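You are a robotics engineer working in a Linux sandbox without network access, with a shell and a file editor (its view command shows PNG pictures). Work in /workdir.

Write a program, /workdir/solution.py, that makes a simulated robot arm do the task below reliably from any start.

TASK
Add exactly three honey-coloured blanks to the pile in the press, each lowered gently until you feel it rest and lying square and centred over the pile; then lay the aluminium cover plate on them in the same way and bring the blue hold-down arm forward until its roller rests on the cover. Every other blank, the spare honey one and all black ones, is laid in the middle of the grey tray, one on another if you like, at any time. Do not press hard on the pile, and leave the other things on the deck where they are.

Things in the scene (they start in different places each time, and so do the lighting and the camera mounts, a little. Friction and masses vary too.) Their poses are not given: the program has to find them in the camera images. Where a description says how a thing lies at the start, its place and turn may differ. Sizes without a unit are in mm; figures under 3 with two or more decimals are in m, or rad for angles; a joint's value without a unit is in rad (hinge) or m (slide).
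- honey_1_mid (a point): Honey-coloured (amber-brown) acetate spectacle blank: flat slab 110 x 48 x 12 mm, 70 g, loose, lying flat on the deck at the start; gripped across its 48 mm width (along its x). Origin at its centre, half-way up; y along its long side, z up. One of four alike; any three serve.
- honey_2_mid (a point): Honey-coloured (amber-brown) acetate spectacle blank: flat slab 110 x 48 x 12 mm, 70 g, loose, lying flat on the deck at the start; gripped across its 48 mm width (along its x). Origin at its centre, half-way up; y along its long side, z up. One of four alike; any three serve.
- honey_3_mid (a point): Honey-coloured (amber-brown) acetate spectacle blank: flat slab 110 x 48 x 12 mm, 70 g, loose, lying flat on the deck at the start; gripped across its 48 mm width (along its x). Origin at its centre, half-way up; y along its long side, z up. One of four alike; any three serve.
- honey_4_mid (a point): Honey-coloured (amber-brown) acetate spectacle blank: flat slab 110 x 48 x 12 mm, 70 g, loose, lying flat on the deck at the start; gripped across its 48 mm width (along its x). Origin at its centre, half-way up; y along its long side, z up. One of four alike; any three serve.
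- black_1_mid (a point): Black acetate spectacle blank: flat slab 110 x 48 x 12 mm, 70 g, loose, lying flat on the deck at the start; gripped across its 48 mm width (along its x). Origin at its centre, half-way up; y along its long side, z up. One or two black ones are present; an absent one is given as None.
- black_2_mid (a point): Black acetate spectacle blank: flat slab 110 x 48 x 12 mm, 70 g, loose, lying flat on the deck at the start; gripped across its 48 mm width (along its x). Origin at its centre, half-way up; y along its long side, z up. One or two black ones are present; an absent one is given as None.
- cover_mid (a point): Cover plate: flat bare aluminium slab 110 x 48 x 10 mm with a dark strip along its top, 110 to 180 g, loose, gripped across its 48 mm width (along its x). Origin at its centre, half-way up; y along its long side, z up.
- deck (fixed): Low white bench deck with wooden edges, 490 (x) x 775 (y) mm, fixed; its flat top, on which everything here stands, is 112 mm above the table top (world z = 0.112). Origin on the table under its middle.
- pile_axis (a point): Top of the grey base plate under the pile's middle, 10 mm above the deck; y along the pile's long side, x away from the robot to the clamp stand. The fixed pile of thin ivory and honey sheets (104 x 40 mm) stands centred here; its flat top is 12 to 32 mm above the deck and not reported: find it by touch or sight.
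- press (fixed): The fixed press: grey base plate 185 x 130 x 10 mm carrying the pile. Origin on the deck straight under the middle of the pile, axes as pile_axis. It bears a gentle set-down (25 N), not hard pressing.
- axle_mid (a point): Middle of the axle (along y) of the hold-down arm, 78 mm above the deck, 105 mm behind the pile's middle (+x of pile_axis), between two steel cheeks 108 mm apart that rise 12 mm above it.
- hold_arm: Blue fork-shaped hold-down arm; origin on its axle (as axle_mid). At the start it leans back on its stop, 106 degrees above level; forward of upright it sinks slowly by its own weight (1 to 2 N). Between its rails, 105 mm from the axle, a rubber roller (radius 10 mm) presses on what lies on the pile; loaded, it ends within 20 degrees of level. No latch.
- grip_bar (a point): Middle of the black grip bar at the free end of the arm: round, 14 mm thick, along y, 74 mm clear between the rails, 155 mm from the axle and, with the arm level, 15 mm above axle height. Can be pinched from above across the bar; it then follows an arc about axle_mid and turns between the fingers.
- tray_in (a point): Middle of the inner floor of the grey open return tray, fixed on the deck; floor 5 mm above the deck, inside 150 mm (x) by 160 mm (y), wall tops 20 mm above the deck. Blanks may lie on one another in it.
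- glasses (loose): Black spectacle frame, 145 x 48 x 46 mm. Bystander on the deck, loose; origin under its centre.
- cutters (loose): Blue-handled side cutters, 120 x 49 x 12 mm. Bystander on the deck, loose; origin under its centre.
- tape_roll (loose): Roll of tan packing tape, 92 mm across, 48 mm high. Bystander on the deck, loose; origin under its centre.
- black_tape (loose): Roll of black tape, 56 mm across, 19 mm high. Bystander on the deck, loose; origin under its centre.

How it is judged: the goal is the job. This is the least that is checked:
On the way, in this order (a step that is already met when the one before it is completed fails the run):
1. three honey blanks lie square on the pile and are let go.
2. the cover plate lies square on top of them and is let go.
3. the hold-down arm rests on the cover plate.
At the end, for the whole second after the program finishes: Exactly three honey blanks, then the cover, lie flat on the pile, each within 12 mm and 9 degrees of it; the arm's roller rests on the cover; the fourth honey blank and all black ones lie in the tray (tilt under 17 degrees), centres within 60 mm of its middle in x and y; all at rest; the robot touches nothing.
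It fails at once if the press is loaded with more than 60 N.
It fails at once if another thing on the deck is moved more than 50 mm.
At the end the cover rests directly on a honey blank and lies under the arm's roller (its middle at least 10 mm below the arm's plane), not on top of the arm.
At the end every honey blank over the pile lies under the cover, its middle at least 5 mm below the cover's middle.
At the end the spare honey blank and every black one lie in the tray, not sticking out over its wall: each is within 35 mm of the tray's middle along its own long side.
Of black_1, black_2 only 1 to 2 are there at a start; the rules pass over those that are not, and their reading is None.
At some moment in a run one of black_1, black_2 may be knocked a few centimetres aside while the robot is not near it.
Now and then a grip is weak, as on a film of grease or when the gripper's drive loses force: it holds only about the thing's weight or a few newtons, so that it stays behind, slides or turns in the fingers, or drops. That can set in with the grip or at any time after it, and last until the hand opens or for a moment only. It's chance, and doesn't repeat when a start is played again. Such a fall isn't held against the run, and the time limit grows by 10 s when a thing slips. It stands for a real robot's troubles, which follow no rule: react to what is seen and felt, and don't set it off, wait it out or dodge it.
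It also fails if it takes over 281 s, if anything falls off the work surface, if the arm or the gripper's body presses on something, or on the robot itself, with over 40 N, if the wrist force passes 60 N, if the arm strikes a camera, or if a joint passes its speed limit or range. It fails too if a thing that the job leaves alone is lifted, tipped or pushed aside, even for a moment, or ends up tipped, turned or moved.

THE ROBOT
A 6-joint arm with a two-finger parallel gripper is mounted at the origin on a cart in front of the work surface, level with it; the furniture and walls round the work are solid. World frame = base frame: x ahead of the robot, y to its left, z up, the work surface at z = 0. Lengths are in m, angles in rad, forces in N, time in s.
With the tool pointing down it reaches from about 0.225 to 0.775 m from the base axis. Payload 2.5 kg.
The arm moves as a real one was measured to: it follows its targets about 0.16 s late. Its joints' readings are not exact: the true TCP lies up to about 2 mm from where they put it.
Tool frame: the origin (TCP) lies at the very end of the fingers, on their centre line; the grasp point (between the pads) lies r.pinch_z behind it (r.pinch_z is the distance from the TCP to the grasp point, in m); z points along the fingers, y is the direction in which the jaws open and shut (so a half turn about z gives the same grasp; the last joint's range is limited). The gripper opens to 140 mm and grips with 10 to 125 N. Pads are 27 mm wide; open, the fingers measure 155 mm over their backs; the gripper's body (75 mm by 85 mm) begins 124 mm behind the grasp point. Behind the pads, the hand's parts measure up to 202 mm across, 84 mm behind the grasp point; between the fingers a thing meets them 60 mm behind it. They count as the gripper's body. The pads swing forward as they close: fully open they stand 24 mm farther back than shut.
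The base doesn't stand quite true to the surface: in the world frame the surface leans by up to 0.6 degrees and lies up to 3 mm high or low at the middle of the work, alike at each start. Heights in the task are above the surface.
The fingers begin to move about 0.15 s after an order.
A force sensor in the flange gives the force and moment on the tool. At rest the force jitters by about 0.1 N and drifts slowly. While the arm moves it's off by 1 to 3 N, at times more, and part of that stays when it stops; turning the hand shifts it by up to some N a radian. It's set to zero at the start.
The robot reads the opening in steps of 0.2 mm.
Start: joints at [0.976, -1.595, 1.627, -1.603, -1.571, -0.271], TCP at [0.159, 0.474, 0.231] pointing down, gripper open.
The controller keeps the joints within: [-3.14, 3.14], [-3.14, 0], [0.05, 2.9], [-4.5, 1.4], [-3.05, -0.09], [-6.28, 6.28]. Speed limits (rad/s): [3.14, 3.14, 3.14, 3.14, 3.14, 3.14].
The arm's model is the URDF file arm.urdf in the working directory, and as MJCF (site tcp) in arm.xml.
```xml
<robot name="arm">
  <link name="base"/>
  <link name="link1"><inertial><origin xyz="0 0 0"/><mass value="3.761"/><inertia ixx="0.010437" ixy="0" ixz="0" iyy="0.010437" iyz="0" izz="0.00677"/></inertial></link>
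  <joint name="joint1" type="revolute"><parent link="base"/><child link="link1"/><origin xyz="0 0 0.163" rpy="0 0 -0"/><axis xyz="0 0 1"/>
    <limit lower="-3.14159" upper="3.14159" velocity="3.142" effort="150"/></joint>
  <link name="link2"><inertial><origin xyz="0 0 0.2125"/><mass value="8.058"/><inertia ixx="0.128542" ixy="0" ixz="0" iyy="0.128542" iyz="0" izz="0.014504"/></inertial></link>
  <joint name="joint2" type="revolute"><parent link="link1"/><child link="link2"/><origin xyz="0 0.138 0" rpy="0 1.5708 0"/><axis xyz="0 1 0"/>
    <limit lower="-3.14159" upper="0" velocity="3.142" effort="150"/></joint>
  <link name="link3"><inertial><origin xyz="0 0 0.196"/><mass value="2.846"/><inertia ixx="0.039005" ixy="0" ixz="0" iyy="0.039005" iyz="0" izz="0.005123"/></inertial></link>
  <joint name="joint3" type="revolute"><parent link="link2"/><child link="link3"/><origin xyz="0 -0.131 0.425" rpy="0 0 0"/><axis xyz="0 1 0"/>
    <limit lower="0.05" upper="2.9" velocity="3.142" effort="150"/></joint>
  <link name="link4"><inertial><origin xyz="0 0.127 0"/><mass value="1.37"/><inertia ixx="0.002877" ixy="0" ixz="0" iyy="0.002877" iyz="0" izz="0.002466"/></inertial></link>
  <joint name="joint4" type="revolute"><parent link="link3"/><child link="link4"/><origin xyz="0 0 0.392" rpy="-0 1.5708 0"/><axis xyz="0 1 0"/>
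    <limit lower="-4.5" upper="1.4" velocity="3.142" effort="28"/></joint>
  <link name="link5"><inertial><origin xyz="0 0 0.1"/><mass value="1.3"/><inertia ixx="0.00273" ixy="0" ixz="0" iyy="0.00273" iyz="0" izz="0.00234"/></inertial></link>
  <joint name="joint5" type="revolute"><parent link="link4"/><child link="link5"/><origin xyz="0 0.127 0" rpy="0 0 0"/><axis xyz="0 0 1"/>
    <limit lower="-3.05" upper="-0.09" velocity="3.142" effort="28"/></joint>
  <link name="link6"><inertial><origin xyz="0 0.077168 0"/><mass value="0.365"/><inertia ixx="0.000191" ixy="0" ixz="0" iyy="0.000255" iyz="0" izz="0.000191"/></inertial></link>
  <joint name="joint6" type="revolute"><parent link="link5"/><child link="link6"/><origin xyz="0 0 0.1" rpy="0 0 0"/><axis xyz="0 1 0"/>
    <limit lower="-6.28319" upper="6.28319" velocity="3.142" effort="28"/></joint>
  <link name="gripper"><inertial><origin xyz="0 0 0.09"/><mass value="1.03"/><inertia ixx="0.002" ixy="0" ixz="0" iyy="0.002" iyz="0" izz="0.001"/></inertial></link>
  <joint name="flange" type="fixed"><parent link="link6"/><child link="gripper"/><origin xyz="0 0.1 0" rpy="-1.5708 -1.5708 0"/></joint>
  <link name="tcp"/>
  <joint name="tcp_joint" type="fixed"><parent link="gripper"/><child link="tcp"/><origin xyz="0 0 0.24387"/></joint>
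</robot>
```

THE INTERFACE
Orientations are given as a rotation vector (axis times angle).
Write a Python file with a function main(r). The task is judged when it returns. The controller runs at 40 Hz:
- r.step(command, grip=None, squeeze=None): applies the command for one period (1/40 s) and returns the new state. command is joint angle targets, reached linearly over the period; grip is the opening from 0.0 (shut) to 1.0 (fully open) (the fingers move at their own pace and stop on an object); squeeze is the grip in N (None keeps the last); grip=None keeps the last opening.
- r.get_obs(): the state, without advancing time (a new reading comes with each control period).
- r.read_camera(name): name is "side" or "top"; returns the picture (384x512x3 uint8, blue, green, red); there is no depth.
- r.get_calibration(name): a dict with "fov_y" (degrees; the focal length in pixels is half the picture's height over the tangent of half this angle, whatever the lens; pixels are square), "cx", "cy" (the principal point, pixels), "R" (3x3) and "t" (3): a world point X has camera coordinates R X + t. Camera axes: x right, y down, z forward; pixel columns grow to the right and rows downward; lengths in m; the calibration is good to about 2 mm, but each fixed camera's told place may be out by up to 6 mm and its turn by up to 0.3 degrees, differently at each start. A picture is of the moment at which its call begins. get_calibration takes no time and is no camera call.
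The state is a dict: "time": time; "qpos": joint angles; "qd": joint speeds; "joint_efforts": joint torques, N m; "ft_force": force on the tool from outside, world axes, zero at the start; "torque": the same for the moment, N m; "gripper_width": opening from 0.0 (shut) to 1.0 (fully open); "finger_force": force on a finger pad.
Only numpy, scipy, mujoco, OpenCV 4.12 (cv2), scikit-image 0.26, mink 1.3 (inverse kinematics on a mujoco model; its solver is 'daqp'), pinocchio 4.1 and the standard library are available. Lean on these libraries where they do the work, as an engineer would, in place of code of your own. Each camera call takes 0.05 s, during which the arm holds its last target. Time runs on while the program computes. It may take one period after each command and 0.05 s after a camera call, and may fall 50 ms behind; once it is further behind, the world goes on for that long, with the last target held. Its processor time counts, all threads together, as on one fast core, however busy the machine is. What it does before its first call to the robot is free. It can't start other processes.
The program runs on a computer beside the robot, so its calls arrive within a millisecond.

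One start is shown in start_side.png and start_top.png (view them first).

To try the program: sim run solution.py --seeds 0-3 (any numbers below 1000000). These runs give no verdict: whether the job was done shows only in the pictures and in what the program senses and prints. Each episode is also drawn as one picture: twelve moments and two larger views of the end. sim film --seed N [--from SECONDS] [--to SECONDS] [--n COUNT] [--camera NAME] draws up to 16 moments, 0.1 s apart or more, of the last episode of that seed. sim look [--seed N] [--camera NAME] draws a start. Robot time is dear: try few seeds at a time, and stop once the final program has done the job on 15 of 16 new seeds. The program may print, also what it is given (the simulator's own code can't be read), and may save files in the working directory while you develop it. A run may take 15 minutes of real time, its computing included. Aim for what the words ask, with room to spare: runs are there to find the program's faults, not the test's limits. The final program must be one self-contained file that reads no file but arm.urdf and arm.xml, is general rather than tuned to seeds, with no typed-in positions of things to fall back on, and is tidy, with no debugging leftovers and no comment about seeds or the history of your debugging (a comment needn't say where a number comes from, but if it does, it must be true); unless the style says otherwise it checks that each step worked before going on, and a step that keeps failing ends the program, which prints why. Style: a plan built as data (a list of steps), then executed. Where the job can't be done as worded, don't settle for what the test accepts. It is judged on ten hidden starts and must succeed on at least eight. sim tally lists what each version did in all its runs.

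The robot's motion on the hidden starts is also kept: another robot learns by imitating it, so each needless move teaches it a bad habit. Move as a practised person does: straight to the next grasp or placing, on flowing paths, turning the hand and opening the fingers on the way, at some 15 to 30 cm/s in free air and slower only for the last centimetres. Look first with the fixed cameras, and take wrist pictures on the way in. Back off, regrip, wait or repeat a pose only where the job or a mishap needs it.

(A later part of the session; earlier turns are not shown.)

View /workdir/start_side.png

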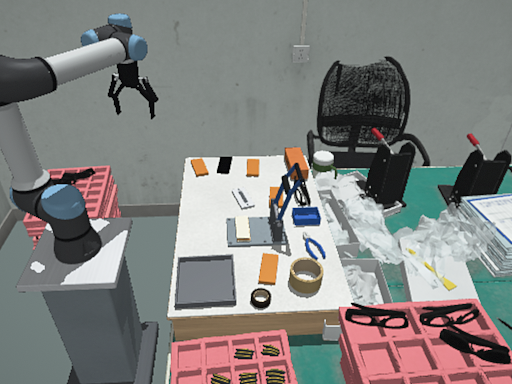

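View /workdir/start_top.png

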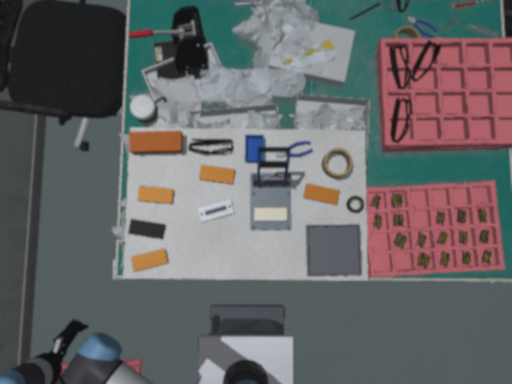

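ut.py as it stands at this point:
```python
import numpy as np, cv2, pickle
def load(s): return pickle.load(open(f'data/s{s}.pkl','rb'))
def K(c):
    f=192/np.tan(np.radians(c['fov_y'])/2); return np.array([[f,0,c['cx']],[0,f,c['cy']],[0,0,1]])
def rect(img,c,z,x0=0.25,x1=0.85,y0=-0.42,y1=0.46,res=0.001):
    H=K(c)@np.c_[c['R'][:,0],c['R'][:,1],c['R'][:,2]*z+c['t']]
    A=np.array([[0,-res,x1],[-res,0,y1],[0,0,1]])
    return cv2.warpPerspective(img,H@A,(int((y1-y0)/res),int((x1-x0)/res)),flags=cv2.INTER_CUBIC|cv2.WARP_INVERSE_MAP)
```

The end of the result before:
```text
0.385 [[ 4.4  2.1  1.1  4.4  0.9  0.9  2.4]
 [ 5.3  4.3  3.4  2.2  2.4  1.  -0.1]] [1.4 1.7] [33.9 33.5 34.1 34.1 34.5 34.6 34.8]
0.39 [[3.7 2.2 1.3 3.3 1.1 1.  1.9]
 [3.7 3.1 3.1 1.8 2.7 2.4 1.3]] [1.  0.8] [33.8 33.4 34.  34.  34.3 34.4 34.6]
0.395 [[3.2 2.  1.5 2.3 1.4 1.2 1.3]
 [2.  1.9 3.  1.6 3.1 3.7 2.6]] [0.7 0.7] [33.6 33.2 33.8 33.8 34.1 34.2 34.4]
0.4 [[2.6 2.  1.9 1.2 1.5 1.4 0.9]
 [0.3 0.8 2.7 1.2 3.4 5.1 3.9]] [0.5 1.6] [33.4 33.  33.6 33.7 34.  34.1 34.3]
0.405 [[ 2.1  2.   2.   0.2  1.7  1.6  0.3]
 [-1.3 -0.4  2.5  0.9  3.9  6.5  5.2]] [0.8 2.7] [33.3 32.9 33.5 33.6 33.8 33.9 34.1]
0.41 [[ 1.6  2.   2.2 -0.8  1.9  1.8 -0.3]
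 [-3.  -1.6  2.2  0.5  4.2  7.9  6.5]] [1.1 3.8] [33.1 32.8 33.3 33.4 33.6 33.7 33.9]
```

```bash
cd /workdir; cat > solution.py <<'E'
"""Load the press with three honey blanks and the cover, close it, and clear the rest to the tray.

The scene is measured in the top camera's picture, and all poses (x, y, yaw) are kept as that
camera sees them; the cap on the robot's wrist ties this frame to the arm. A thing's yaw is the
direction of its x axis, along which it is gripped. Heights are measured from the deck.
"""
from dataclasses import dataclass
from itertools import combinations

import cv2
import mink
import mujoco
import numpy as np
from scipy.ndimage import gaussian_filter1d, map_coordinates
from scipy.optimize import linprog

cv2.setNumThreads(1)

# The things.
DECK_Z, DECK = 0.112, np.array([0.490, 0.775])
SLAB = np.array([0.048, 0.110])
THICKNESS = {"honey": 0.012, "black": 0.012, "cover": 0.010}
STRIP, DOT_Y = np.array([0.013, 0.068]), 0.046  # the dark marks on the cover
PILE, PILE_LOWEST, PILE_HIGHEST = np.array([0.040, 0.104]), 0.012, 0.032
PLATE, PLATE_X, PLATE_TOP = np.array([0.185, 0.130]), 0.045, 0.010
STAND, STAND_X, STAND_TOP = np.array([0.036, 0.124]), 0.105, 0.090
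TRAY_IN, TRAY_OUT = np.array([0.150, 0.160]), np.array([0.156, 0.166])
TRAY_FLOOR, TRAY_WALL = 0.005, 0.020
CLUTTER_TOP = 0.050
AXLE = np.array([0.105, 0.078])  # behind the pile's middle, above the deck
BAR, BAR_WIDTH, RAIL_Y = np.array([0.155, 0.015]), 0.014, 0.041  # along and above the arm
ROLLER_AT, ROLLER_DROP = 0.105, 0.018  # from the axle; from the arm's plane to its underside
LEAN = np.radians(106)

# The robot.
DT, STROKE = 0.025, 0.140
SURFACE = np.array([0.1148, -0.0035, 0.0034])  # the deck's z = a + b x + c y, measured by touch
SWING = ([0.0, 0.048, 0.070, 0.087, 0.140], [0.0, 0.0015, 0.0042, 0.0072, 0.024])
CAP_HEIGHT = 0.394  # of the wrist's blue cap above the TCP
SPEED, ACCEL, TURN_RATE, CREEP = 0.28, 0.7, 1.3, 0.009
TIP_GAP = 0.003  # the fingertips stay this far above the underside of a gripped slab
SQUEEZE, LIGHT_SQUEEZE = 25.0, 12.0
TOUCH, BUMP = 2.0, 12.0
KEEP_OUT = (0.020, 0.135)  # the hand passes the stand in front of this x or outside this |y|
TRIES = 6


class Mishap(Exception):
    """A step went wrong in a way that another try may put right."""


class Failure(Exception):
    """The job cannot go on."""


# ---------------------------------------------------------------------------------- geometry

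def rotation(yaw):
    c, s = np.cos(yaw), np.sin(yaw)
    return np.array([[c, -s], [s, c]])


def to_world(pose, points):
    return np.asarray(points) @ rotation(pose[2]).T + pose[:2]


def to_local(pose, points):
    return (np.asarray(points) - pose[:2]) @ rotation(pose[2])


def moved(pose, x=0.0, y=0.0):
    return np.r_[to_world(pose, [x, y]), pose[2]]


def fold(angle):
    """The same angle up to half turns, within a quarter turn of zero."""
    return (angle + np.pi / 2) % np.pi - np.pi / 2


def grid(size, nx, ny):
    x, y = np.meshgrid(np.linspace(-0.5, 0.5, nx), np.linspace(-0.5, 0.5, ny))
    return np.c_[x.ravel(), y.ravel()] * size


def at_height(points, height):
    return np.c_[points, np.broadcast_to(DECK_Z + height, len(points))]


def box_corners(pose, size, bottom, top):
    outline = to_world(pose, grid(size, 2, 2))
    return np.vstack([at_height(outline, bottom), at_height(outline, top)])


def covers(pose, size, points):
    return np.all(np.abs(to_local(pose, points)) <= np.asarray(size) / 2, axis=-1)


def on_arm(angle, along, above=0.0):
    """Where a point of the hold-down arm is: x in the press's frame, and height."""
    c, s = np.cos(angle), np.sin(angle)
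    return AXLE[0] - along * c + above * s, AXLE[1] + along * s + above * c


def smoothstep(u):
    u = np.clip(u, 0.0, 1.0)
    return u * u * (3 - 2 * u)


# ------------------------------------------------------------------------------------ vision

class Camera:
    """A fixed camera: projection, and the fitting of rectangles to its pictures."""

    def __init__(self, r, name):
        self.r, self.name = r, name
        cal = r.get_calibration(name)
        self.focal = 192 / np.tan(np.radians(cal["fov_y"]) / 2)
        self.K = np.array([[self.focal, 0, cal["cx"]], [0, self.focal, cal["cy"]], [0, 0, 1]])
        self.R = np.array(cal["R"])
        self.centre = -self.R.T @ np.array(cal["t"])
        self.black_level = 0.0
        self.clutter = {}

    def picture(self):
        return self.r.read_camera(self.name).astype(np.float32)

    def project(self, points):
        p = (points - self.centre) @ (self.K @ self.R).T
        return p[..., :2] / p[..., 2:]

    def sample(self, image, points):
        p = self.project(points)
        return map_coordinates(image, [p[..., 1], p[..., 0]], order=1, mode="nearest")

    def outline(self, mask, corners, margin=0):
        """Paint the convex outline of some points into a mask."""
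        hull = cv2.convexHull(np.round(self.project(corners) * 8).astype(np.int32))
        cv2.fillConvexPoly(mask, hull, 1, shift=3)
        if margin:
            cv2.polylines(mask, [hull], True, 1, 2 * margin, shift=3)
        return mask

    def plan_view(self, image, pose, z, cells, cell):
        """The level plane z, resampled about a pose: rows along its x, columns along its y."""
        ax, ay = np.c_[rotation(pose[2]).T * cell, [0, 0]]
        origin = np.r_[pose[:2], z] - cells * (ax + ay) - self.centre
        warp = self.K @ self.R @ np.c_[ay, ax, origin]
        return cv2.warpPerspective(image, warp, (2 * cells + 1,) * 2,
                                   flags=cv2.INTER_LINEAR | cv2.WARP_INVERSE_MAP)

    def search(self, image, score, near, radius, height, yaws, extent=0.075, cell=0.002):
        """The best pose within radius of near, and its score.

        score(mean) rates all places at once; mean(size, x, y) is the image's mean over a
        rectangle at that offset from each place.
        """
        n, pad = int(radius / cell), int(extent / cell) + 2
        offsets = np.arange(-n, n + 1) * cell
        distance = np.hypot(offsets[:, None], offsets)
        cost = np.where(distance > radius, np.inf, 0.02 * distance / radius)
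        best, best_pose = -np.inf, None
        for yaw in yaws:
            pose = np.r_[near[:2], yaw]
            table = cv2.integral(self.plan_view(image, pose, DECK_Z + height, n + pad, cell))

            def mean(size, x=0.0, y=0.0):
                h, w = (2 * round((s / cell - 1) / 2) + 1 for s in size)
                i, j = pad + round(x / cell) - h // 2, pad + round(y / cell) - w // 2
                corner = lambda a, b: table[a:a + 2 * n + 1, b:b + 2 * n + 1]
                return (corner(i + h, j + w) - corner(i, j + w)
                        - corner(i + h, j) + corner(i, j)) / (h * w)

            rating = score(mean) - cost
            i, j = np.unravel_index(np.argmax(rating), rating.shape)
            if rating[i, j] > best:
                best, best_pose = rating[i, j], moved(pose, offsets[i], offsets[j])
        return best_pose, best

    def fit_edges(self, image, pose, rectangles, hidden=None):
        """Refine a pose on the edges of rectangles: (size, x, height, +1 if brighter inside)."""
        spots, normals, heights, signs = [], [], [], []
        for size, x, height, sign in rectangles:
            for normal in np.array([[1, 0], [-1, 0], [0, 1], [0, -1]]):
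                length = size @ np.abs(normal[::-1])
                for s in np.linspace(-1, 1, max(2, int(length / 0.004))) * (length / 2 - 0.005):
                    spots.append([x, 0] + normal * size / 2 + s * normal[::-1])
                    normals.append(normal), heights.append(height), signs.append(sign)
        spots, normals, signs = np.array(spots), np.array(normals), np.array(signs)
        across = np.arange(-6, 7) * 0.001
        lines = spots[:, None] + normals[:, None] * across[:, None]
        z = np.broadcast_to(DECK_Z + np.array(heights)[:, None, None], lines.shape[:2] + (1,))
        lever = spots[:, 0] * normals[:, 1] - spots[:, 1] * normals[:, 0]
        jacobian = np.c_[normals, lever / 0.05]
        for _ in range(5):
            points = np.concatenate([to_world(pose, lines), z], axis=2)
            fall = np.maximum(-np.diff(self.sample(image, points)) * signs[:, None], 0) + 1e-6
            shift = fall ** 2 @ (across[1:] - 0.0005) / np.sum(fall ** 2, axis=1)
            weight = np.minimum(fall.sum(axis=1) / np.percentile(fall.sum(axis=1), 70), 1) ** 2
            if hidden is not None:
                weight *= self.sample(hidden, points).max(axis=1) == 0
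            weight /= 1 + (shift / 0.003) ** 2
            weighted = jacobian.T * weight
            dx, dy, turn = np.linalg.solve(weighted @ jacobian + 0.3 * np.eye(3), weighted @ shift)
            pose = moved(pose, dx, dy) + [0, 0, turn / 0.05]
        return np.r_[pose[:2], fold(pose[2])]

    def colour_mask(self, picture, kind):
        """How surely each pixel has the colour of a honey or a black blank, from 0 to 1."""
        if kind == "black":
            return np.clip((self.black_level + 28 - brightness(picture)) / 16, 0, 1)
        blue, red = picture[..., 0], picture[..., 2]
        return np.clip(((red - blue) / (red + blue + 20) - 0.15) / 0.2, 0, 1)

    def fit_slab(self, picture, kind, pose, top, hidden=None):
        if kind == "cover":
            return self.fit_edges(brightness(picture), pose, [(STRIP, 0, top, -1)], hidden)
        image = picture[..., 2] - picture[..., 0] if kind == "honey" else -brightness(picture)
        edges = (self.silhouette(pose, top), 0, top - THICKNESS[kind] / 2, 1)
        return self.fit_edges(image, pose, [edges], hidden)

    def silhouette(self, pose, top):
        """A blank's apparent size at half its height: a slanting view adds its side faces."""
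        slant = np.abs(to_local(pose, self.centre[:2])) / (self.centre[2] - DECK_Z - top)
        return SLAB + slant * THICKNESS["honey"]


def brightness(picture):
    return np.maximum(np.maximum(picture[..., 0], picture[..., 1]), picture[..., 2])


def blank_mask():
    return np.zeros((384, 512), np.uint8)


def turns(limit, step):
    return np.radians(np.arange(-limit, limit + step / 2, step))


def borders(mean, size, offset, width, x=0.0):
    """Means over the four bands that run at an offset outside a rectangle's sides."""
    a, b = size / 2 + offset
    return np.array([mean((width, size[1] * 0.8), x + a), mean((width, size[1] * 0.8), x - a),
                     mean((size[0] * 0.8, width), x, b), mean((size[0] * 0.8, width), x, -b)])


def contrasts(mean, size, offset=0.006, width=0.006, x=0.0):
    """How much brighter a rectangle is inside than outside, at each of its four sides."""
    return borders(mean, size, -offset, width, x) - borders(mean, size, offset, width, x)


def blank_score(mean):
    outside = borders(mean, SLAB, 0.008, 0.006)
    return mean(SLAB) - outside[:2].max(axis=0) - outside[2:].min(axis=0)


def cover_score(mean):
    """On log brightness: an evenly dark strip between two dots, in even, lighter surroundings."""
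    thirds = (-0.022, 0.0, 0.022)
    strip = np.array([mean((0.006, 0.018), 0, y) for y in thirds])
    flanks = np.array([mean((0.006, 0.018), x, y) for x in (-0.015, 0.015) for y in thirds])
    corners = np.array([mean((0.006, 0.010), x, y) for x in (-0.012, 0.012) for y in (-DOT_Y, DOT_Y)])
    dots = np.array([mean((0.006, 0.006), 0, y) for y in (-DOT_Y, DOT_Y)])
    gaps = np.array([mean((0.006, 0.002), 0, y) for y in (-0.040, 0.040)])
    depth = (np.minimum(flanks[:3], flanks[3:]) - strip).min(axis=0)
    ends = np.minimum(gaps.min(axis=0), corners.min(axis=0)) - strip.mean(axis=0)
    spots = (np.minimum(corners[:2], corners[2:]) - dots).min(axis=0)
    return np.minimum(np.minimum(depth, ends), 0.5) + np.clip(spots, -0.2, 0.2) + 0.05 * depth


def pile_score(mean):
    plate = -contrasts(mean, PLATE, x=PLATE_X)[1:]
    return contrasts(mean, PILE, 0.005).min(axis=0) + plate.mean(axis=0)


def tray_score(mean):
    sides = np.sort(-contrasts(mean, TRAY_OUT), axis=0)
    return sides[1] + sides.mean(axis=0) - mean(TRAY_IN)


# ------------------------------------------------------------------------------------- scene

@dataclass(eq=False)
class Slab:
    kind: str
    pose: np.ndarray
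    bottom: float = 0.0
    laid: bool = False  # set down at its goal by touch
    unseen: bool = False  # not seen since it was laid
    lost: bool = False  # its pose is only a guess
    lays: int = 0

    @property
    def top(self):
        return self.bottom + THICKNESS[self.kind]

    def corners(self):
        return box_corners(self.pose, SLAB, self.bottom, self.top)


class Scene:
    """What lies where, measured from the first pictures and kept up to date."""

    def __init__(self, r):
        self.top, self.side = Camera(r, "top"), Camera(r, "side")
        above, aside = self.top.picture(), self.side.picture()
        self.pile_top, self.pile_felt = (PILE_LOWEST + PILE_HIGHEST) / 2, False
        self.arm_angle = LEAN
        self.slabs = []
        self.find_fixtures(above)
        self.find_slabs(above)
        self.align_side_camera(aside)
        self.note_clutter(self.top, above)
        self.note_clutter(self.side, aside)

    def find_fixtures(self, picture):
        cam, light = self.top, brightness(picture)
        deck_score = lambda mean: contrasts(mean, DECK, 0.012, 0.018).mean(axis=0)
        ahead = np.array([0.5, 0.0])  # the middle of the arm's reach
        self.deck, _ = cam.search(light, deck_score, ahead, 0.25, 0, [0.0], 0.42, 0.006)
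        spots = at_height(to_world(self.deck, grid(DECK, 30, 40)), 0)
        self.white = np.percentile(cam.sample(light, spots), 70)
        light = light / np.float32(self.white)

        pose, score = cam.search(light, pile_score, self.deck, 0.36, self.pile_top,
                                 turns(24, 4), 0.15, 0.003)
        if score < 0.15:
            raise Failure("the press is not in sight")
        self.press = cam.fit_edges(light, pose, [(PILE, 0, self.pile_top, 1)])
        plate = cam.fit_edges(light, self.press, [(PLATE, PLATE_X, PLATE_TOP, -1)],
                              self.stand_mask(cam))
        self.press[2] = (self.press[2] + plate[2]) / 2

        pose, _ = cam.search(light, tray_score, self.deck, 0.42, TRAY_WALL, turns(24, 4),
                             0.10, 0.004)
        self.tray = cam.fit_edges(light, pose, [(TRAY_OUT, 0, TRAY_WALL, -1)])
        if np.median(cam.sample(light, at_height(to_world(self.tray, grid(TRAY_IN, 5, 5)), 0))) > 0.9:
            raise Failure("the tray is not in sight")

    def find_slabs(self, picture):
        cam, light = self.top, brightness(picture)
        free = cam.outline(blank_mask(), box_corners(self.deck, DECK + 0.01, 0, 0))
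        free[self.fixture_mask(cam) > 0] = 0
        dark = np.clip((0.55 - light / np.float32(self.white)) / 0.15, 0, 1)
        for kind, mask, least, most in (("honey", cam.colour_mask(picture, "honey"), 4, 4),
                                        ("black", dark, 1, 2)):
            mask = mask * free
            for count in range(most):
                pose, score = cam.search(mask, blank_score, self.deck, 0.44, 0.006,
                                         turns(90, 10)[1:], cell=0.004)
                if score < 0.5:
                    if count < least:
                        raise Failure(f"only {count} {kind} blanks are in sight")
                    break
                slab = Slab(kind, cam.fit_slab(picture, kind, pose, THICKNESS[kind]))
                self.slabs.append(slab)
                mask[cam.outline(blank_mask(), slab.corners(), 1) > 0] = 0
        pose, score = cam.search(np.log(light + 10), cover_score, self.deck, 0.42,
                                 THICKNESS["cover"], turns(90, 6)[1:])
        if score < 0.25:
            raise Failure("the cover is not in sight")
        self.slabs.append(Slab("cover", cam.fit_slab(picture, "cover", pose, THICKNESS["cover"])))

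    def align_side_camera(self, picture):
        """Shift the side camera so that it sees the honey blanks where the top camera does."""
        cam, hidden = self.side, self.stand_mask(self.side)
        mask, shifts = cam.colour_mask(picture, "honey") * 2 - 1, []
        mask[hidden > 0] = 0
        for slab in self.of_kind("honey"):
            size = cam.silhouette(slab.pose, slab.top)
            pose, _ = cam.search(mask, lambda mean: mean(size), slab.pose, 0.03, slab.top / 2,
                                 [slab.pose[2]])
            shifts.append(cam.fit_slab(picture, "honey", pose, slab.top, hidden) - slab.pose)
        cam.centre[:2] -= np.median(shifts, axis=0)[:2]

    def note_clutter(self, cam, picture):
        """Remember how black a black blank is, and what else has the colour of a blank."""
        inside = [at_height(to_world(s.pose, grid(SLAB * 0.6, 3, 7)), s.top)
                  for s in self.of_kind("black")]
        cam.black_level = float(max(np.median(cam.sample(brightness(picture), p)) for p in inside))
        slabs = blank_mask()
        for slab in self.slabs:
            cam.outline(slabs, slab.corners(), 2)
        for kind in ("honey", "black"):
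            mask = (cam.colour_mask(picture, kind) > 0.3) & (slabs == 0)
            cam.clutter[kind] = cv2.dilate(mask.astype(np.uint8), np.ones((3, 3), np.uint8))
        if cam is self.top:
            things = (picture.min(axis=2) < 0.5 * self.white) & (slabs == 0)
            things &= self.fixture_mask(cam) == 0
            things &= cam.outline(blank_mask(), box_corners(self.deck, DECK - 0.02, 0, 0)) > 0
            self.bystanders = things.astype(np.float32)

    def of_kind(self, kind):
        return [s for s in self.slabs if s.kind == kind]

    def arm_points(self, angle, along, above, y):
        x, height = on_arm(angle, along, above)
        return at_height(to_world(self.press, np.c_[x, y]), height)

    def stand_mask(self, cam):
        """The part of a picture taken up by the press's stand and its hold-down arm."""
        stand = box_corners(moved(self.press, STAND_X), STAND, 0, STAND_TOP)
        along, above, y = (a.ravel() for a in np.meshgrid([0, 0.165], [-0.018, 0.022], [-0.048, 0.048]))
        mask = cam.outline(blank_mask(), stand, 1)
        return cam.outline(mask, self.arm_points(self.arm_angle, along, above, y), 1)

    def fixture_mask(self, cam):
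        mask = self.stand_mask(cam)
        cam.outline(mask, box_corners(moved(self.press, PLATE_X), PLATE, 0, PLATE_TOP), 1)
        return cam.outline(mask, box_corners(self.tray, TRAY_OUT, 0, TRAY_WALL), 1)

    def heights(self, points, without=None, bystanders=True):
        """The height of whatever lies at each point."""
        layers = [covers(moved(self.press, PLATE_X), PLATE, points) * PLATE_TOP,
                  covers(self.press, PILE, points) * self.pile_top,
                  np.where(covers(self.tray, TRAY_IN, points), TRAY_FLOOR,
                           covers(self.tray, TRAY_OUT + 0.002, points) * TRAY_WALL)]
        layers += [covers(s.pose, SLAB, points) * s.top for s in self.slabs if s is not without]
        if bystanders:
            seen = self.top.sample(self.bystanders, at_height(points, 0.01))
            layers.append((seen > 0.5) * CLUTTER_TOP)
        return np.max(layers, axis=0)

    def resting_height(self, slab):
        """How high the middle of a slab's underside is when it has settled on what is beneath."""
        spots = grid(SLAB - 0.004, 12, 28)
        ground = self.heights(to_world(slab.pose, spots), slab, bystanders=False)
        plane = np.c_[np.ones(len(spots)), spots]
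        return linprog([1, 0, 0], A_ub=-plane, b_ub=-ground, bounds=(None, None)).x[0]

    def locate(self, slab, cam, picture, hidden, radius, turn):
        """A slab's pose near its last one, or None if it is not there."""
        yaws = slab.pose[2] + turns(turn, 6)
        if slab.kind == "cover":
            pose, score = cam.search(np.log(brightness(picture) + 10), cover_score, slab.pose,
                                     radius, slab.top, yaws)
            return cam.fit_slab(picture, "cover", pose, slab.top, hidden) if score > 0.2 else None
        # Its colour counts fully only where nothing else accounts for it.
        stack, others = blank_mask(), cam.clutter[slab.kind].copy()
        for other in self.slabs:
            if other is slab:
                continue
            if other.laid and other.bottom > slab.bottom + 0.006:
                hidden = cam.outline(hidden.copy(), other.corners(), 1)
            elif other.kind == slab.kind:
                cam.outline(stack if other.laid else others, other.corners())
        votes = cam.colour_mask(picture, slab.kind) * 2 - 1
        votes = np.minimum(votes, np.where(stack, 0.3, np.where(others, 0, 1)).astype(np.float32))
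        votes[hidden > 0] = 0
        size = cam.silhouette(slab.pose, slab.top)
        pose, score = cam.search(votes, lambda mean: mean(size), slab.pose, radius,
                                 slab.top - THICKNESS[slab.kind] / 2, yaws)
        return cam.fit_slab(picture, slab.kind, pose, slab.top, hidden) if score > 0.12 else None

    def see_arm_angle(self, picture, hidden):
        """The hold-down arm's angle, from its blue rails in the side camera's picture."""
        blue, red = picture[..., 0], picture[..., 2]
        mask = np.clip((blue - red) / (blue + red + 20) / 0.3, 0, 1) * (hidden == 0)
        along, y = (a.ravel() for a in np.meshgrid(np.linspace(0.03, 0.14, 23), [-RAIL_Y, RAIL_Y]))
        angles = np.radians(np.arange(-30, 110))
        scores = [self.side.sample(mask, self.arm_points(a, along, 0.0, y)).mean() for a in angles]
        scores = gaussian_filter1d(scores, 2.0)
        return angles[np.argmax(scores)] if scores.max() > 0.2 else None


# ------------------------------------------------------------------------------------- robot

def flowing_path(waypoints, end_speed):
    """Poses (x, y, height, yaw), one a period, past waypoints whose corners are rounded.

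    The first and last legs keep a straight stretch, during which the hand does not turn.
    """
    yaw0, yaw1 = waypoints[0][3], waypoints[-1][3]
    corners = [np.array(waypoints[0][:3])]
    for point in waypoints[1:]:
        if np.linalg.norm(point[:3] - corners[-1]) > 1e-4:
            corners.append(np.array(point[:3]))
    if len(corners) == 1:
        return np.array(waypoints[-1:])
    corners = np.array(corners)
    legs = np.diff(corners, axis=0)
    lengths = np.linalg.norm(legs, axis=1)
    cut = np.minimum(lengths / 2, 0.06)
    cut[[0, -1]] = np.clip(lengths[[0, -1]] - 0.018, lengths[[0, -1]] / 4, 0.06)
    cuts = legs * (cut / lengths)[:, None]
    u = np.linspace(0, 1, 30)[:, None]
    curve = np.vstack([corners[:1]] + [corners[i] - (1 - u) ** 2 * cuts[i - 1] + u ** 2 * cuts[i]
                                       for i in range(1, len(legs))] + [corners[-1:]])
    run = np.r_[0, np.cumsum(np.linalg.norm(np.diff(curve, axis=0), axis=1))]
    s = np.linspace(0, run[-1], max(int(run[-1] / 0.001), 5))
    ds = s[1]
    points = np.column_stack([np.interp(s, run, c) for c in curve.T])
    straight = min(0.022, s[-1] / 4)
    yaw = yaw0 + (yaw1 - yaw0) * smoothstep((s - straight) / (s[-1] - 2 * straight))

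    tangent = np.gradient(gaussian_filter1d(points, 3, axis=0, mode="nearest"), ds, axis=0)
    tangent /= np.linalg.norm(tangent, axis=1, keepdims=True) + 1e-9
    bend = np.linalg.norm(np.gradient(tangent, ds, axis=0), axis=1)
    limit = np.minimum.reduce([np.full(len(s), SPEED ** 2), 1.5 * ACCEL / (bend + 1e-9),
                               (TURN_RATE / (np.abs(np.gradient(yaw, ds)) + 1e-9)) ** 2])
    limit[0], limit[-1] = 0.0, end_speed ** 2
    up, down = 2 * ACCEL * s, 1.4 * ACCEL * s
    limit = np.minimum.accumulate(limit - up) + up
    limit = np.minimum.accumulate((limit + down)[::-1])[::-1] - down
    speed = np.sqrt(np.maximum(limit, 0))
    times = np.r_[0, np.cumsum(2 * ds / (speed[1:] + speed[:-1]))]
    ticks = np.linspace(0, times[-1], int(times[-1] / DT) + 2)[1:]
    return np.column_stack([np.interp(ticks, times, c) for c in (*points.T, yaw)])


class Robot:
    """The arm with its hand pointing down, at poses (x, y, height, yaw) in the scene's frame."""

    def __init__(self, r):
        self.r = r
        self.model = mujoco.MjModel.from_xml_path("arm.xml")
        self.data = mujoco.MjData(self.model)
        self.solver = mink.Configuration(self.model)
        self.task = mink.FrameTask("tcp", "site", position_cost=1.0, orientation_cost=1.0)
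        self.offset = np.zeros(2)  # the scene's frame less the arm's
        self.obs = r.get_obs()
        self.joints = np.array(self.obs["qpos"])
        self.target = self.pose()

    def tcp(self, joints):
        self.data.qpos[:] = joints
        mujoco.mj_kinematics(self.model, self.data)
        return self.data.site_xpos[0].copy(), self.data.site_xmat[0].reshape(3, 3).copy()

    def pose(self):
        p, axes = self.tcp(self.obs["qpos"])
        yaw = np.arctan2(axes[1, 1], axes[0, 1])
        return np.r_[p[:2] + self.offset, p[2] - SURFACE @ [1, *p[:2]], yaw]

    def solve(self, pose, rounds=2):
        xy = pose[:2] - self.offset
        c, s = np.cos(pose[3]), np.sin(pose[3])
        axes = mink.SO3.from_matrix(np.array([[-s, c, 0], [c, s, 0], [0, 0, -1.0]]))
        self.task.set_target(mink.SE3.from_rotation_and_translation(
            axes, np.r_[xy, pose[2] + SURFACE @ [1, *xy]]))
        self.solver.update(self.joints)
        for _ in range(rounds):
            velocity = mink.solve_ik(self.solver, [self.task], 1.0, "daqp", 1e-6, limits=[])
            self.solver.integrate_inplace(velocity, 1.0)
        return self.solver.q.copy()

    def step(self, pose=None, opening=None, squeeze=None):
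        if pose is not None:
            self.joints, self.target = self.solve(pose), np.array(pose)
        self.obs = self.r.step(self.joints, None if opening is None else opening / STROKE, squeeze)

    def wait(self, seconds):
        for _ in range(round(seconds / DT)):
            self.step()

    @property
    def width(self):
        return self.obs["gripper_width"] * STROKE

    @property
    def force(self):
        return np.array(self.obs["ft_force"])

    def follow(self, path, watch=None, opening=None):
        """Follow a path, keeping to time. On a bump or a Mishap from watch, stop and raise it."""
        start, calm, i = self.r.get_obs()["time"], self.force, -1
        while i < len(path) - 1:
            due = round((self.r.get_obs()["time"] - start) / DT)
            i = min(max(due, i + 1), i + 3, len(path) - 1)
            self.step(path[i], opening)
            push = self.force - calm
            if np.linalg.norm(push) > BUMP:
                self.step(self.pose() + np.r_[0.003 * push / np.linalg.norm(push), 0])
                self.wait(0.2)
                raise Mishap("bumped into something")
            calm += 0.05 * push
            try:
                if watch:
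                    watch(i / len(path))
            except Mishap:
                for k in i + np.cumsum(np.linspace(1, 0, 12)):
                    self.step(np.array([np.interp(k, np.arange(len(path)), c) for c in path.T]))
                raise

    def grip(self, squeeze):
        """Close the fingers and return their gap once they have stopped."""
        self.step(opening=0.0, squeeze=squeeze)
        self.wait(0.15)
        widths = [np.inf] * 3
        while len(widths) < 60 and abs(widths[-3] - self.width) > 0.0005:
            widths.append(self.width)
            self.step()
        return self.width

    def mask(self, cam, joints=None):
        """The part of a picture that the robot hides."""
        tcp, axes = self.tcp(self.obs["qpos"] if joints is None else joints)
        _, _, shoulder, elbow, wrist1, wrist2, wrist3, _ = self.data.xpos
        sideways = (wrist2 - wrist1) / 0.127
        back, jaw = -axes[:, 2], axes[:, 1] * (self.width / 2 + 0.008)
        limbs = [(shoulder, elbow + 0.131 * sideways, 0.070), (elbow, wrist1, 0.052),
                 (wrist1 - 0.02 * sideways, wrist2, 0.052), (1.2 * wrist2 - 0.2 * wrist3, wrist3, 0.050),
                 (wrist3 + 0.03 * back, tcp + 0.16 * back, 0.050)]
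        for finger in (jaw, -jaw):
            knuckle = tcp + 0.10 * back + finger * (1 + 0.02 / np.linalg.norm(finger))
            limbs += [(tcp + finger + 0.01 * back, knuckle, 0.022), (knuckle, tcp + 0.15 * back, 0.028)]
        mask = blank_mask()
        for a, b, radius in limbs:
            ends = np.array([a, b]) + np.r_[self.offset, 0]
            depth = ((ends - cam.centre) @ cam.R[2]).min()
            p, q = np.round(cam.project(ends)).astype(int).tolist()
            cv2.line(mask, p, q, 1, int(2 * radius * cam.focal / depth))
        return mask

    def sight_cap(self, cam, picture):
        """Where the top camera sees the wrist's cap, less where the joints put it; or None."""
        tcp, _ = self.tcp(self.obs["qpos"])
        view = cam.plan_view(picture, np.r_[tcp[:2], 0], tcp[2] + CAP_HEIGHT, 60, 0.001)
        blue, red = view[..., 0], view[..., 2]
        middle = np.s_[50:71, 50:71]
        cap = (blue - red > 0.6 * np.median((blue - red)[middle])) & (blue > 0.75 * np.median(blue[middle]))
        _, labels, stats, centres = cv2.connectedComponentsWithStats(cap.astype(np.uint8))
        k = labels[60, 60]
        if k == 0 or not all(60 <= side <= 76 for side in stats[k, 2:4]):
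            return None
        return (centres[k][::-1] - 60) * 0.001


def swing(opening):
    """How far the fingertips stand back from the TCP at an opening."""
    return np.interp(opening, *SWING)


# --------------------------------------------------------------------------------------- job

@dataclass(eq=False)
class Step:
    action: str
    slab: Slab = None
    goal: str = None
    tries: int = 0

    def __str__(self):
        return f"lay {self.slab.kind} in the {self.goal}" if self.slab else self.action


def make_plan(scene, start):
    """The tray first, so that nothing is carried over the loaded press; then the press."""
    def by_distance(slabs, point):
        return sorted(slabs, key=lambda s: np.linalg.norm(s.pose[:2] - point[:2]))

    spare, *honey = by_distance(scene.of_kind("honey"), scene.tray)
    return ([Step("lay", s, "tray") for s in by_distance(scene.of_kind("black"), start) + [spare]]
            + [Step("lay", s, "press") for s in by_distance(honey, scene.press) + scene.of_kind("cover")]
            + [Step("close the press"), Step("look over the work")])


class Job:
    def __init__(self, r):
        self.robot = Robot(r)
        self.scene = Scene(r)
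        self.plan = make_plan(self.scene, self.robot.target)
        self.sightings = []
        self.finished = set()

    def run(self):
        """Always do the first step not yet done, so that work found undone is done again."""
        actions = {"lay": self.lay, "close the press": self.close_press,
                   "look over the work": self.look_over}
        while step := next((s for s in self.plan if not self.done(s)), None):
            step.tries += 1
            if step.tries > TRIES:
                raise Failure(f"'{step}' failed {TRIES} times")
            try:
                actions[step.action](step)
            except Mishap as mishap:
                print(f"{self.robot.obs['time']:.1f} s, {step}: {mishap}")

    def goal_pose(self, step):
        return self.scene.tray if step.goal == "tray" else self.scene.press

    def done(self, step):
        if step.action != "lay":
            return step in self.finished
        slab, goal = step.slab, self.goal_pose(step)
        if not slab.laid or slab.lost:
            return False
        error = np.abs(to_local(goal, slab.pose[:2]))
        if step.goal == "tray":
            return error.max() < 0.030 and covers(goal, TRAY_IN + 0.008, slab.corners()[:, :2]).all()
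        reach, turn = (0.006, 4.5) if slab.lays == 1 else (0.009, 7.0)
        return np.hypot(*error) < reach and abs(fold(slab.pose[2] - goal[2])) < np.radians(turn)

    # Looking.

    def hidden(self, cam, joints=None):
        return self.robot.mask(cam, joints) | self.scene.stand_mask(cam)

    def in_view(self, slab, cam, hidden):
        """The share of a slab that a camera can see."""
        spots = at_height(to_world(slab.pose, grid(SLAB + 0.016, 4, 8)), slab.top)
        return np.mean(cam.sample(hidden, spots) == 0)

    def snap(self, cam):
        """A picture, and the mask of what is hidden in it."""
        robot = self.robot
        robot.obs = robot.r.get_obs()
        picture = cam.picture()
        if cam is self.scene.top and (sighting := robot.sight_cap(cam, picture)) is not None:
            self.sightings.append(sighting)
        return picture, self.hidden(cam)

    def recheck(self, slab, cam, picture, hidden):
        """Compare a slab with a picture; True if it is where it was thought to be."""
        pose = self.scene.locate(slab, cam, picture, hidden, 0.016, 12)
        slab.unseen = False
        if pose is not None:
            shift = np.linalg.norm(pose[:2] - slab.pose[:2])
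            turn = abs(fold(pose[2] - slab.pose[2]))
            if shift < (0.005 if cam is self.scene.top else 0.008) and turn < np.radians(5):
                if cam is self.scene.top and slab.laid:
                    slab.pose = pose
                return True
        slab.lost = True
        return False

    def find(self, slab):
        """Search for a lost slab with the top camera, moving the arm out of the way if need be."""
        scene, cam = self.scene, self.scene.top
        for radius in (0.07, 0.20, 0.45):
            self.uncover(slab, min(radius, 0.12))
            picture, hidden = self.snap(cam)
            pose = scene.locate(slab, cam, picture, hidden, radius, 90)
            if pose is None:
                continue
            if np.linalg.norm(pose[:2] - slab.pose[:2]) > 0.015 or not slab.laid:
                slab.pose = pose
                slab.bottom = scene.resting_height(slab)
            slab.pose = cam.fit_slab(picture, slab.kind, pose, slab.top, hidden)
            if self.in_view(slab, cam, self.robot.mask(cam)) > 0.8:
                slab.lost = slab.unseen = False
                return
        raise Mishap(f"cannot see the {slab.kind} slab")

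    def uncover(self, slab, radius):
        """Make the shortest move that shows the top camera the deck about a slab."""
        robot, scene = self.robot, self.scene
        area = at_height(slab.pose[:2] + grid(2 * radius + 0.04, 7, 7), slab.top)
        blocked = lambda joints: np.mean(scene.top.sample(robot.mask(scene.top, joints), area) > 0)
        if blocked(robot.obs["qpos"]) < 0.03:
            return
        height = max(robot.target[2], 0.07)
        options = []
        for distance in (0.12, 0.18, 0.26):
            for bearing in np.radians(np.arange(0, 360, 30)):
                xy = robot.target[:2] + distance * rotation(bearing)[:, 0]
                if 0.30 < np.linalg.norm(xy) < 0.72 and xy[0] > 0.2 and self.intrusion(xy) == 0:
                    pose = np.r_[xy, max(height, self.clear_height([xy, xy])), robot.target[3]]
                    options.append((distance + 2 * blocked(robot.solve(pose, 3)), pose))
        pose = min(options, key=lambda option: option[0])[1]
        robot.follow(self.route(pose))
        robot.wait(0.2)

    # Moving.

    def intrusion(self, points):
        """How deep points lie in the room that the hand must leave about the press's stand."""
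        x, y = to_local(self.scene.press, points).T
        return np.maximum(np.minimum(x - KEEP_OUT[0], KEEP_OUT[1] - np.abs(y)), 0)

    def clear_height(self, track, held=None):
        """A height at which the hand and its load pass over everything along a track."""
        line = np.vstack([np.linspace(a, b, 25) for a, b in zip(track, track[1:])])
        swept = (line[:, None] + grid(np.array([0.11, 0.13]), 9, 9)).reshape(-1, 2)
        return max(self.scene.heights(swept, held).max() + 0.028, 0.055)

    def route(self, end, held=None, end_speed=0.0):
        """The path up, round the press's stand, and down to a pose."""
        start = self.robot.target
        x, y = KEEP_OUT[0] - 0.015, KEEP_OUT[1] + 0.010
        posts = to_world(self.scene.press, [[0.15, y], [x, y], [x, -y], [0.15, -y]])

        def cost(track):
            return sum(np.linalg.norm(b - a) * (1 + 100 * self.intrusion(np.linspace(a, b, 20)).mean())
                       + 0.005 for a, b in zip(track, track[1:]))

        tracks = [[start[:2], *vias[::way], end[:2]] for n in range(5)
                  for vias in combinations(posts, n) for way in (1, -1)]
        track = min(tracks, key=cost)
        clear = self.clear_height(track, held)
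        rise = max(clear, start[2] + (0.035 if start[2] < clear else 0))
        fall = max(clear, end[2] + (0.035 if end[2] < clear else 0))
        run = np.r_[0, np.cumsum(np.linalg.norm(np.diff(track, axis=0), axis=1))]
        heights = np.interp(run, [0, run[-1] + 1e-9], [rise, fall])
        waypoints = [np.r_[p, h, 0] for p, h in zip(track, heights)]
        return flowing_path([start, *waypoints, end], end_speed)

    def hand_yaw(self, yaw):
        """Of the two equal hand yaws, the one nearer to the present."""
        return self.robot.target[3] + fold(yaw - self.robot.target[3])

    def approach(self, path, opening, target=None):
        """Fly with an empty hand. On the way, check the work just done and the slab ahead."""
        robot, scene = self.robot, self.scene
        watched = [target] if target and target.kind == "black" and not target.laid else []

        def watch(progress):
            if self.sightings and 0.15 < progress < 0.9:
                error = np.median(self.sightings, axis=0) * 1.15 - robot.offset
                robot.offset += np.clip(error, -0.0006, 0.0006)
            near = np.linalg.norm(robot.target[:2] - path[-1, :2]) < 0.20
            due = [s for s in scene.slabs if s.unseen] + (watched if near else [])
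            if not due or not 0.2 < progress < 0.9:
                return
            for cam in (scene.top, scene.side) if progress > 0.65 else (scene.top,):
                hidden = self.hidden(cam)
                if seen := [s for s in due if self.in_view(s, cam, hidden) > 0.85]:
                    picture, hidden = self.snap(cam)
                    watched[:] = [s for s in watched if s not in seen]
                    for slab in seen:
                        if not self.recheck(slab, cam, picture, hidden):
                            raise Mishap(f"a {slab.kind} slab is not where it should be")
                    return

        robot.follow(path, watch, opening)

    # Laying a slab.

    def lay(self, step):
        slab, robot, scene = step.slab, self.robot, self.scene
        if not slab.lost and not slab.laid and robot.obs["time"] > 0:
            picture, hidden = self.snap(scene.top)
            if self.in_view(slab, scene.top, hidden) > 0.7:
                self.recheck(slab, scene.top, picture, hidden)
        if slab.lost:
            self.find(slab)
            if self.done(step):
                return
        along = self.pick(slab)
        try:
            self.place(slab, self.goal_pose(step), along)
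        except Mishap:
            self.recover(slab, along)
            raise

    def choose_grip(self, slab):
        """Where along a slab to grip it and how wide to open, to keep clear of its neighbours."""
        def cost(grip):
            along, opening = grip
            pose = moved(slab.pose, 0, along)
            total = abs(along) * 20 + (0.074 - opening) * 10
            for margin, weight in ((0.001, 10), (0.005, 1)):
                pad = grid(np.array([0.008, 0.027]) + 2 * margin, 4, 8)
                pads = np.vstack([pad + [x, 0] for x in (-opening / 2 - 0.004, opening / 2 + 0.004)])
                ground = self.scene.heights(to_world(pose, pads), slab)
                total += weight * np.mean(ground > slab.bottom + TIP_GAP)
            hand = to_world(pose, grid(np.array([opening + 0.08, 0.09]), 9, 5))
            return total + 20 * np.mean(covers(moved(self.scene.press, 0.135), (0.09, 0.11), hand))

        return min(((along, opening) for along in (0, 0.008, -0.008, 0.016, -0.016, 0.026, -0.026)
                    for opening in (0.074, 0.066, 0.058)), key=cost)

    def pick(self, slab):
        """Grip a slab; return how far from its middle, along the hand's own long axis."""
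        robot = self.robot
        along, opening = self.choose_grip(slab)
        spot = moved(slab.pose, 0, along)
        pose = np.r_[spot[:2], slab.bottom + TIP_GAP - swing(SLAB[0]), self.hand_yaw(spot[2])]
        try:
            self.approach(self.route(pose), opening, slab)
        except Mishap:
            slab.lost |= np.linalg.norm(robot.target[:2] - pose[:2]) < 0.03
            raise
        robot.wait(0.05)
        width = robot.grip(SQUEEZE)
        slab.laid = False
        if abs(width - SLAB[0]) > 0.005:
            slab.lost = True
            self.let_go(opening)
            raise Mishap(f"the fingers closed to {width * 1000:.0f} mm")
        return to_local(robot.target[[0, 1, 3]], slab.pose[:2])[1]

    def check_grip(self, slab, along):
        if self.robot.width < SLAB[0] - 0.006:
            raise Mishap("it slipped from the fingers")
        slab.pose = moved(self.robot.pose()[[0, 1, 3]], 0, along)

    def place(self, slab, goal, along):
        robot, scene = self.robot, self.scene
        on_pile = goal is scene.press
        beneath = to_world(goal, grid(SLAB * 0.6, 3, 7))
        rest = scene.heights(beneath, slab, bystanders=False).max()
        unknown = on_pile and not scene.pile_felt
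        highest = max(rest, PILE_HIGHEST) if unknown else rest
        grip_height = TIP_GAP - swing(SLAB[0])
        yaw = self.hand_yaw(goal[2])
        spot = moved(np.r_[goal[:2], yaw], 0, -along)
        end = np.r_[spot[:2], highest + grip_height + 0.005, yaw]
        robot.follow(self.route(end, slab, CREEP), lambda _: self.check_grip(slab, along))
        lowest = (PILE_LOWEST if unknown else rest - 0.012) + grip_height - 0.005
        felt = self.feel_down(lowest, lambda: self.check_grip(slab, along)) - grip_height
        if felt > highest + 0.003:
            felt = self.press_level() - grip_height
        self.check_grip(slab, along)
        self.let_go(0.068)
        if unknown:
            scene.pile_top, scene.pile_felt = felt, True
        slab.bottom, slab.laid, slab.unseen = felt, True, True
        slab.lays += 1
        if not unknown and abs(felt - rest) > 0.006:
            slab.lost = True
            print(f"the {slab.kind} slab rests {(felt - rest) * 1000:+.0f} mm from where expected")

    def feel_down(self, lowest, check):
        """Creep down until the load rests on something; return the hand's height."""
        robot = self.robot
        forces = [robot.force[2]]
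        while robot.target[2] > lowest:
            robot.step(robot.target - [0, 0, CREEP * DT, 0])
            check()
            free = np.median(forces[-20:])
            forces.append(robot.force[2])
            if robot.force[2] - free > TOUCH:
                robot.step(np.r_[robot.target[:2], robot.pose()[2], robot.target[3]])
                robot.wait(0.075)
                if robot.force[2] - free > TOUCH / 2:
                    return robot.pose()[2]
        raise Mishap("nothing came to rest on")

    def press_level(self):
        """With a light grip, press a slab that has turned in the fingers until it lies flat."""
        robot = self.robot
        limit, lowest = robot.force[2] + 6.0, robot.target[2] - 0.04
        while robot.force[2] < limit and robot.target[2] > lowest:
            robot.step(robot.target - [0, 0, CREEP * DT, 0], squeeze=10.0)
        robot.step(np.r_[robot.target[:2], robot.pose()[2], robot.target[3]])
        return robot.pose()[2]

    def let_go(self, opening):
        robot = self.robot
        robot.step(opening=opening)
        robot.wait(0.15)

    def recover(self, slab, along):
        """After a mishap on the way: set down what is still held, then look for it afresh."""
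        robot = self.robot
        if robot.width > SLAB[0] - 0.006:
            try:
                self.feel_down(0.0, lambda: self.check_grip(slab, along))
                self.press_level()
            except Mishap:
                pass
        self.let_go(0.068)
        slab.lost = True
        slab.bottom = self.scene.resting_height(slab)

    # Closing the press.

    def bar_pose(self, angle, yaw):
        """The hand's pose with the grip bar between its pads."""
        x, height = on_arm(angle, *BAR)
        return np.r_[to_world(self.scene.press, [x, 0]), height - 0.015, yaw]

    def close_press(self, step):
        robot, scene = self.robot, self.scene
        cover, = scene.of_kind("cover")
        closed = np.arcsin((cover.top + ROLLER_DROP - AXLE[1]) / ROLLER_AT)
        if scene.arm_angle > np.pi / 2:
            self.pinch_bar()
            try:
                self.swing_arm(closed)
            finally:
                self.let_go(0.032)
                self.withdraw()
        for _ in range(20):
            angle = scene.see_arm_angle(scene.side.picture(), robot.mask(scene.side))
            if angle is not None:
                scene.arm_angle = angle
                if abs(angle - closed) < np.radians(6):
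                    self.finished.add(step)
                    return
                if angle > np.radians(100):
                    scene.arm_angle = LEAN
                    break
            robot.wait(0.3)
        raise Mishap("the hold-down arm is not on the cover")

    def pinch_bar(self):
        robot, scene = self.robot, self.scene
        start = robot.target
        # A little ahead of the bar, so that closing draws it off its stop and not into it.
        grip = self.bar_pose(scene.arm_angle - np.radians(0.7), self.hand_yaw(scene.press[2]))
        above = grip + [0, 0, 0.055, 0]
        front = np.r_[to_world(scene.press, [0.055, 0]), above[2:]]
        self.approach(flowing_path([start, start + [0, 0, 0.045, 0], front, above, grip], 0.0), 0.046)
        robot.wait(0.05)
        self.free_force = robot.force
        width = robot.grip(LIGHT_SQUEEZE)
        if abs(width - BAR_WIDTH) > 0.006:
            self.let_go(0.046)
            self.withdraw()
            raise Mishap(f"the fingers closed to {width * 1000:.0f} mm on the grip bar")

    def swing_arm(self, closed):
        """Lead the bar along its arc, yielding across it, until the roller is felt to rest."""
        robot, scene = self.robot, self.scene
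        yaw, angle, rate = robot.target[3], scene.arm_angle - np.radians(0.7), 0.0
        slow_from, creep = closed + np.radians(3), CREEP * 1.3 / BAR[0]
        give, pushes = np.zeros(4), []
        while angle > closed - np.radians(6) and robot.width > BAR_WIDTH / 2:
            braking = np.sqrt(creep ** 2 + 2 * 1.2 * max(angle - slow_from, 0))
            rate = min(rate + 2.5 * DT, 1.0, braking)
            angle -= rate * DT
            here = self.bar_pose(angle, yaw)
            onward = (self.bar_pose(angle - 1e-3, yaw) - here)[:3]
            onward /= np.linalg.norm(onward)
            force = robot.force - self.free_force
            across = force - (force @ onward) * onward
            give[:3] += across * max(1 - 3.0 / (np.linalg.norm(across) + 1e-9), 0) * 0.0005 * DT
            robot.step(here + give)
            pushes.append(-(robot.force - self.free_force) @ onward)
            felt = angle < slow_from and pushes[-1] > np.median(pushes[-12:]) + 3.0
            if felt or pushes[-1] > 20.0:
                robot.step(np.r_[robot.target[:2], robot.pose()[2], yaw])
                break
        scene.arm_angle = angle

    def withdraw(self):
        """Lift the open fingers off the bar and draw back towards the robot."""
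        robot, start = self.robot, self.robot.target
        up = start + [0, 0, 0.06, 0]
        back = np.r_[to_world(self.scene.press, [-0.11, 0]), up[2] + 0.02, up[3]]
        robot.follow(flowing_path([start, up, back], 0.0))

    def look_over(self, step):
        """Check that nothing in the tray has been knocked out of place."""
        scene = self.scene
        picture, hidden = self.snap(scene.top)
        trayed = [s.slab for s in self.plan if s.goal == "tray"]
        slab = max(trayed, key=lambda s: s.top)
        if self.in_view(slab, scene.top, hidden) > 0.6:
            self.recheck(slab, scene.top, picture, hidden)
        self.finished.add(step)


def main(r):
    try:
        Job(r).run()
        print("done")
    except Failure as failure:
        print(f"stopped: {failure}")
E
cat > off.py <<'E'
import sys,time,glob
from ut import *
import solution as S
np.set_printoptions(precision=3,suppress=True,linewidth=200)
class R:
    def __init__(s,d): s.d=d
    def get_calibration(s,n): return s.d[n+'_cal']
    def read_camera(s,n): return s.d[n][0]
orig=S.Camera.search; sc=[]
def srch(self,*a,**k):
    p,s=orig(self,*a,**k); sc.append(s); return p,s
S.Camera.search=srch
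ims=[]
for s in (sys.argv[1:] or range(12)):
    d=load(s); sc.clear(); t=time.process_time()
    try: w=S.Scene(R(d))
    except S.Failure as e: print(s,e,np.array(sc)); continue
    print(s,'%.2fs'%(time.process_time()-t),np.array(sc)[1:-4].round(2),w.deck[:2],w.top.black_level,w.side.black_level,(w.side.centre+d['side_cal']['R'].T@d['side_cal']['t'])[:2])
    im=cv2.resize(d['top'][0],None,fx=3,fy=3,interpolation=cv2.INTER_CUBIC)
    im[cv2.resize(w.bystanders,None,fx=3,fy=3)>0.5,1]=255
    def dr(p,sz,h): cv2.polylines(im,[np.round((w.top.project(S.at_height(S.to_world(p,S.grid(sz,2,2)[[0,1,3,2]]),h))*3+1)*8).astype(np.int32)],True,(0,0,255),1,cv2.LINE_AA,3)
    for x in w.slabs: dr(x.pose,S.SLAB,x.top)
    dr(w.press,S.PILE,.022); dr(S.moved(w.press,S.PLATE_X),S.PLATE,.01); dr(w.tray,S.TRAY_OUT,.02); dr(w.deck,S.DECK,0)
    ims.append(im[340:880,340:1160])
while len(ims)%3: ims.append(ims[0]*0)
cv2.imwrite('pics/a.png',np.vstack([np.hstack(ims[i:i+3]) for i in range(0,len(ims),3)]))
E
python3 off.py
```

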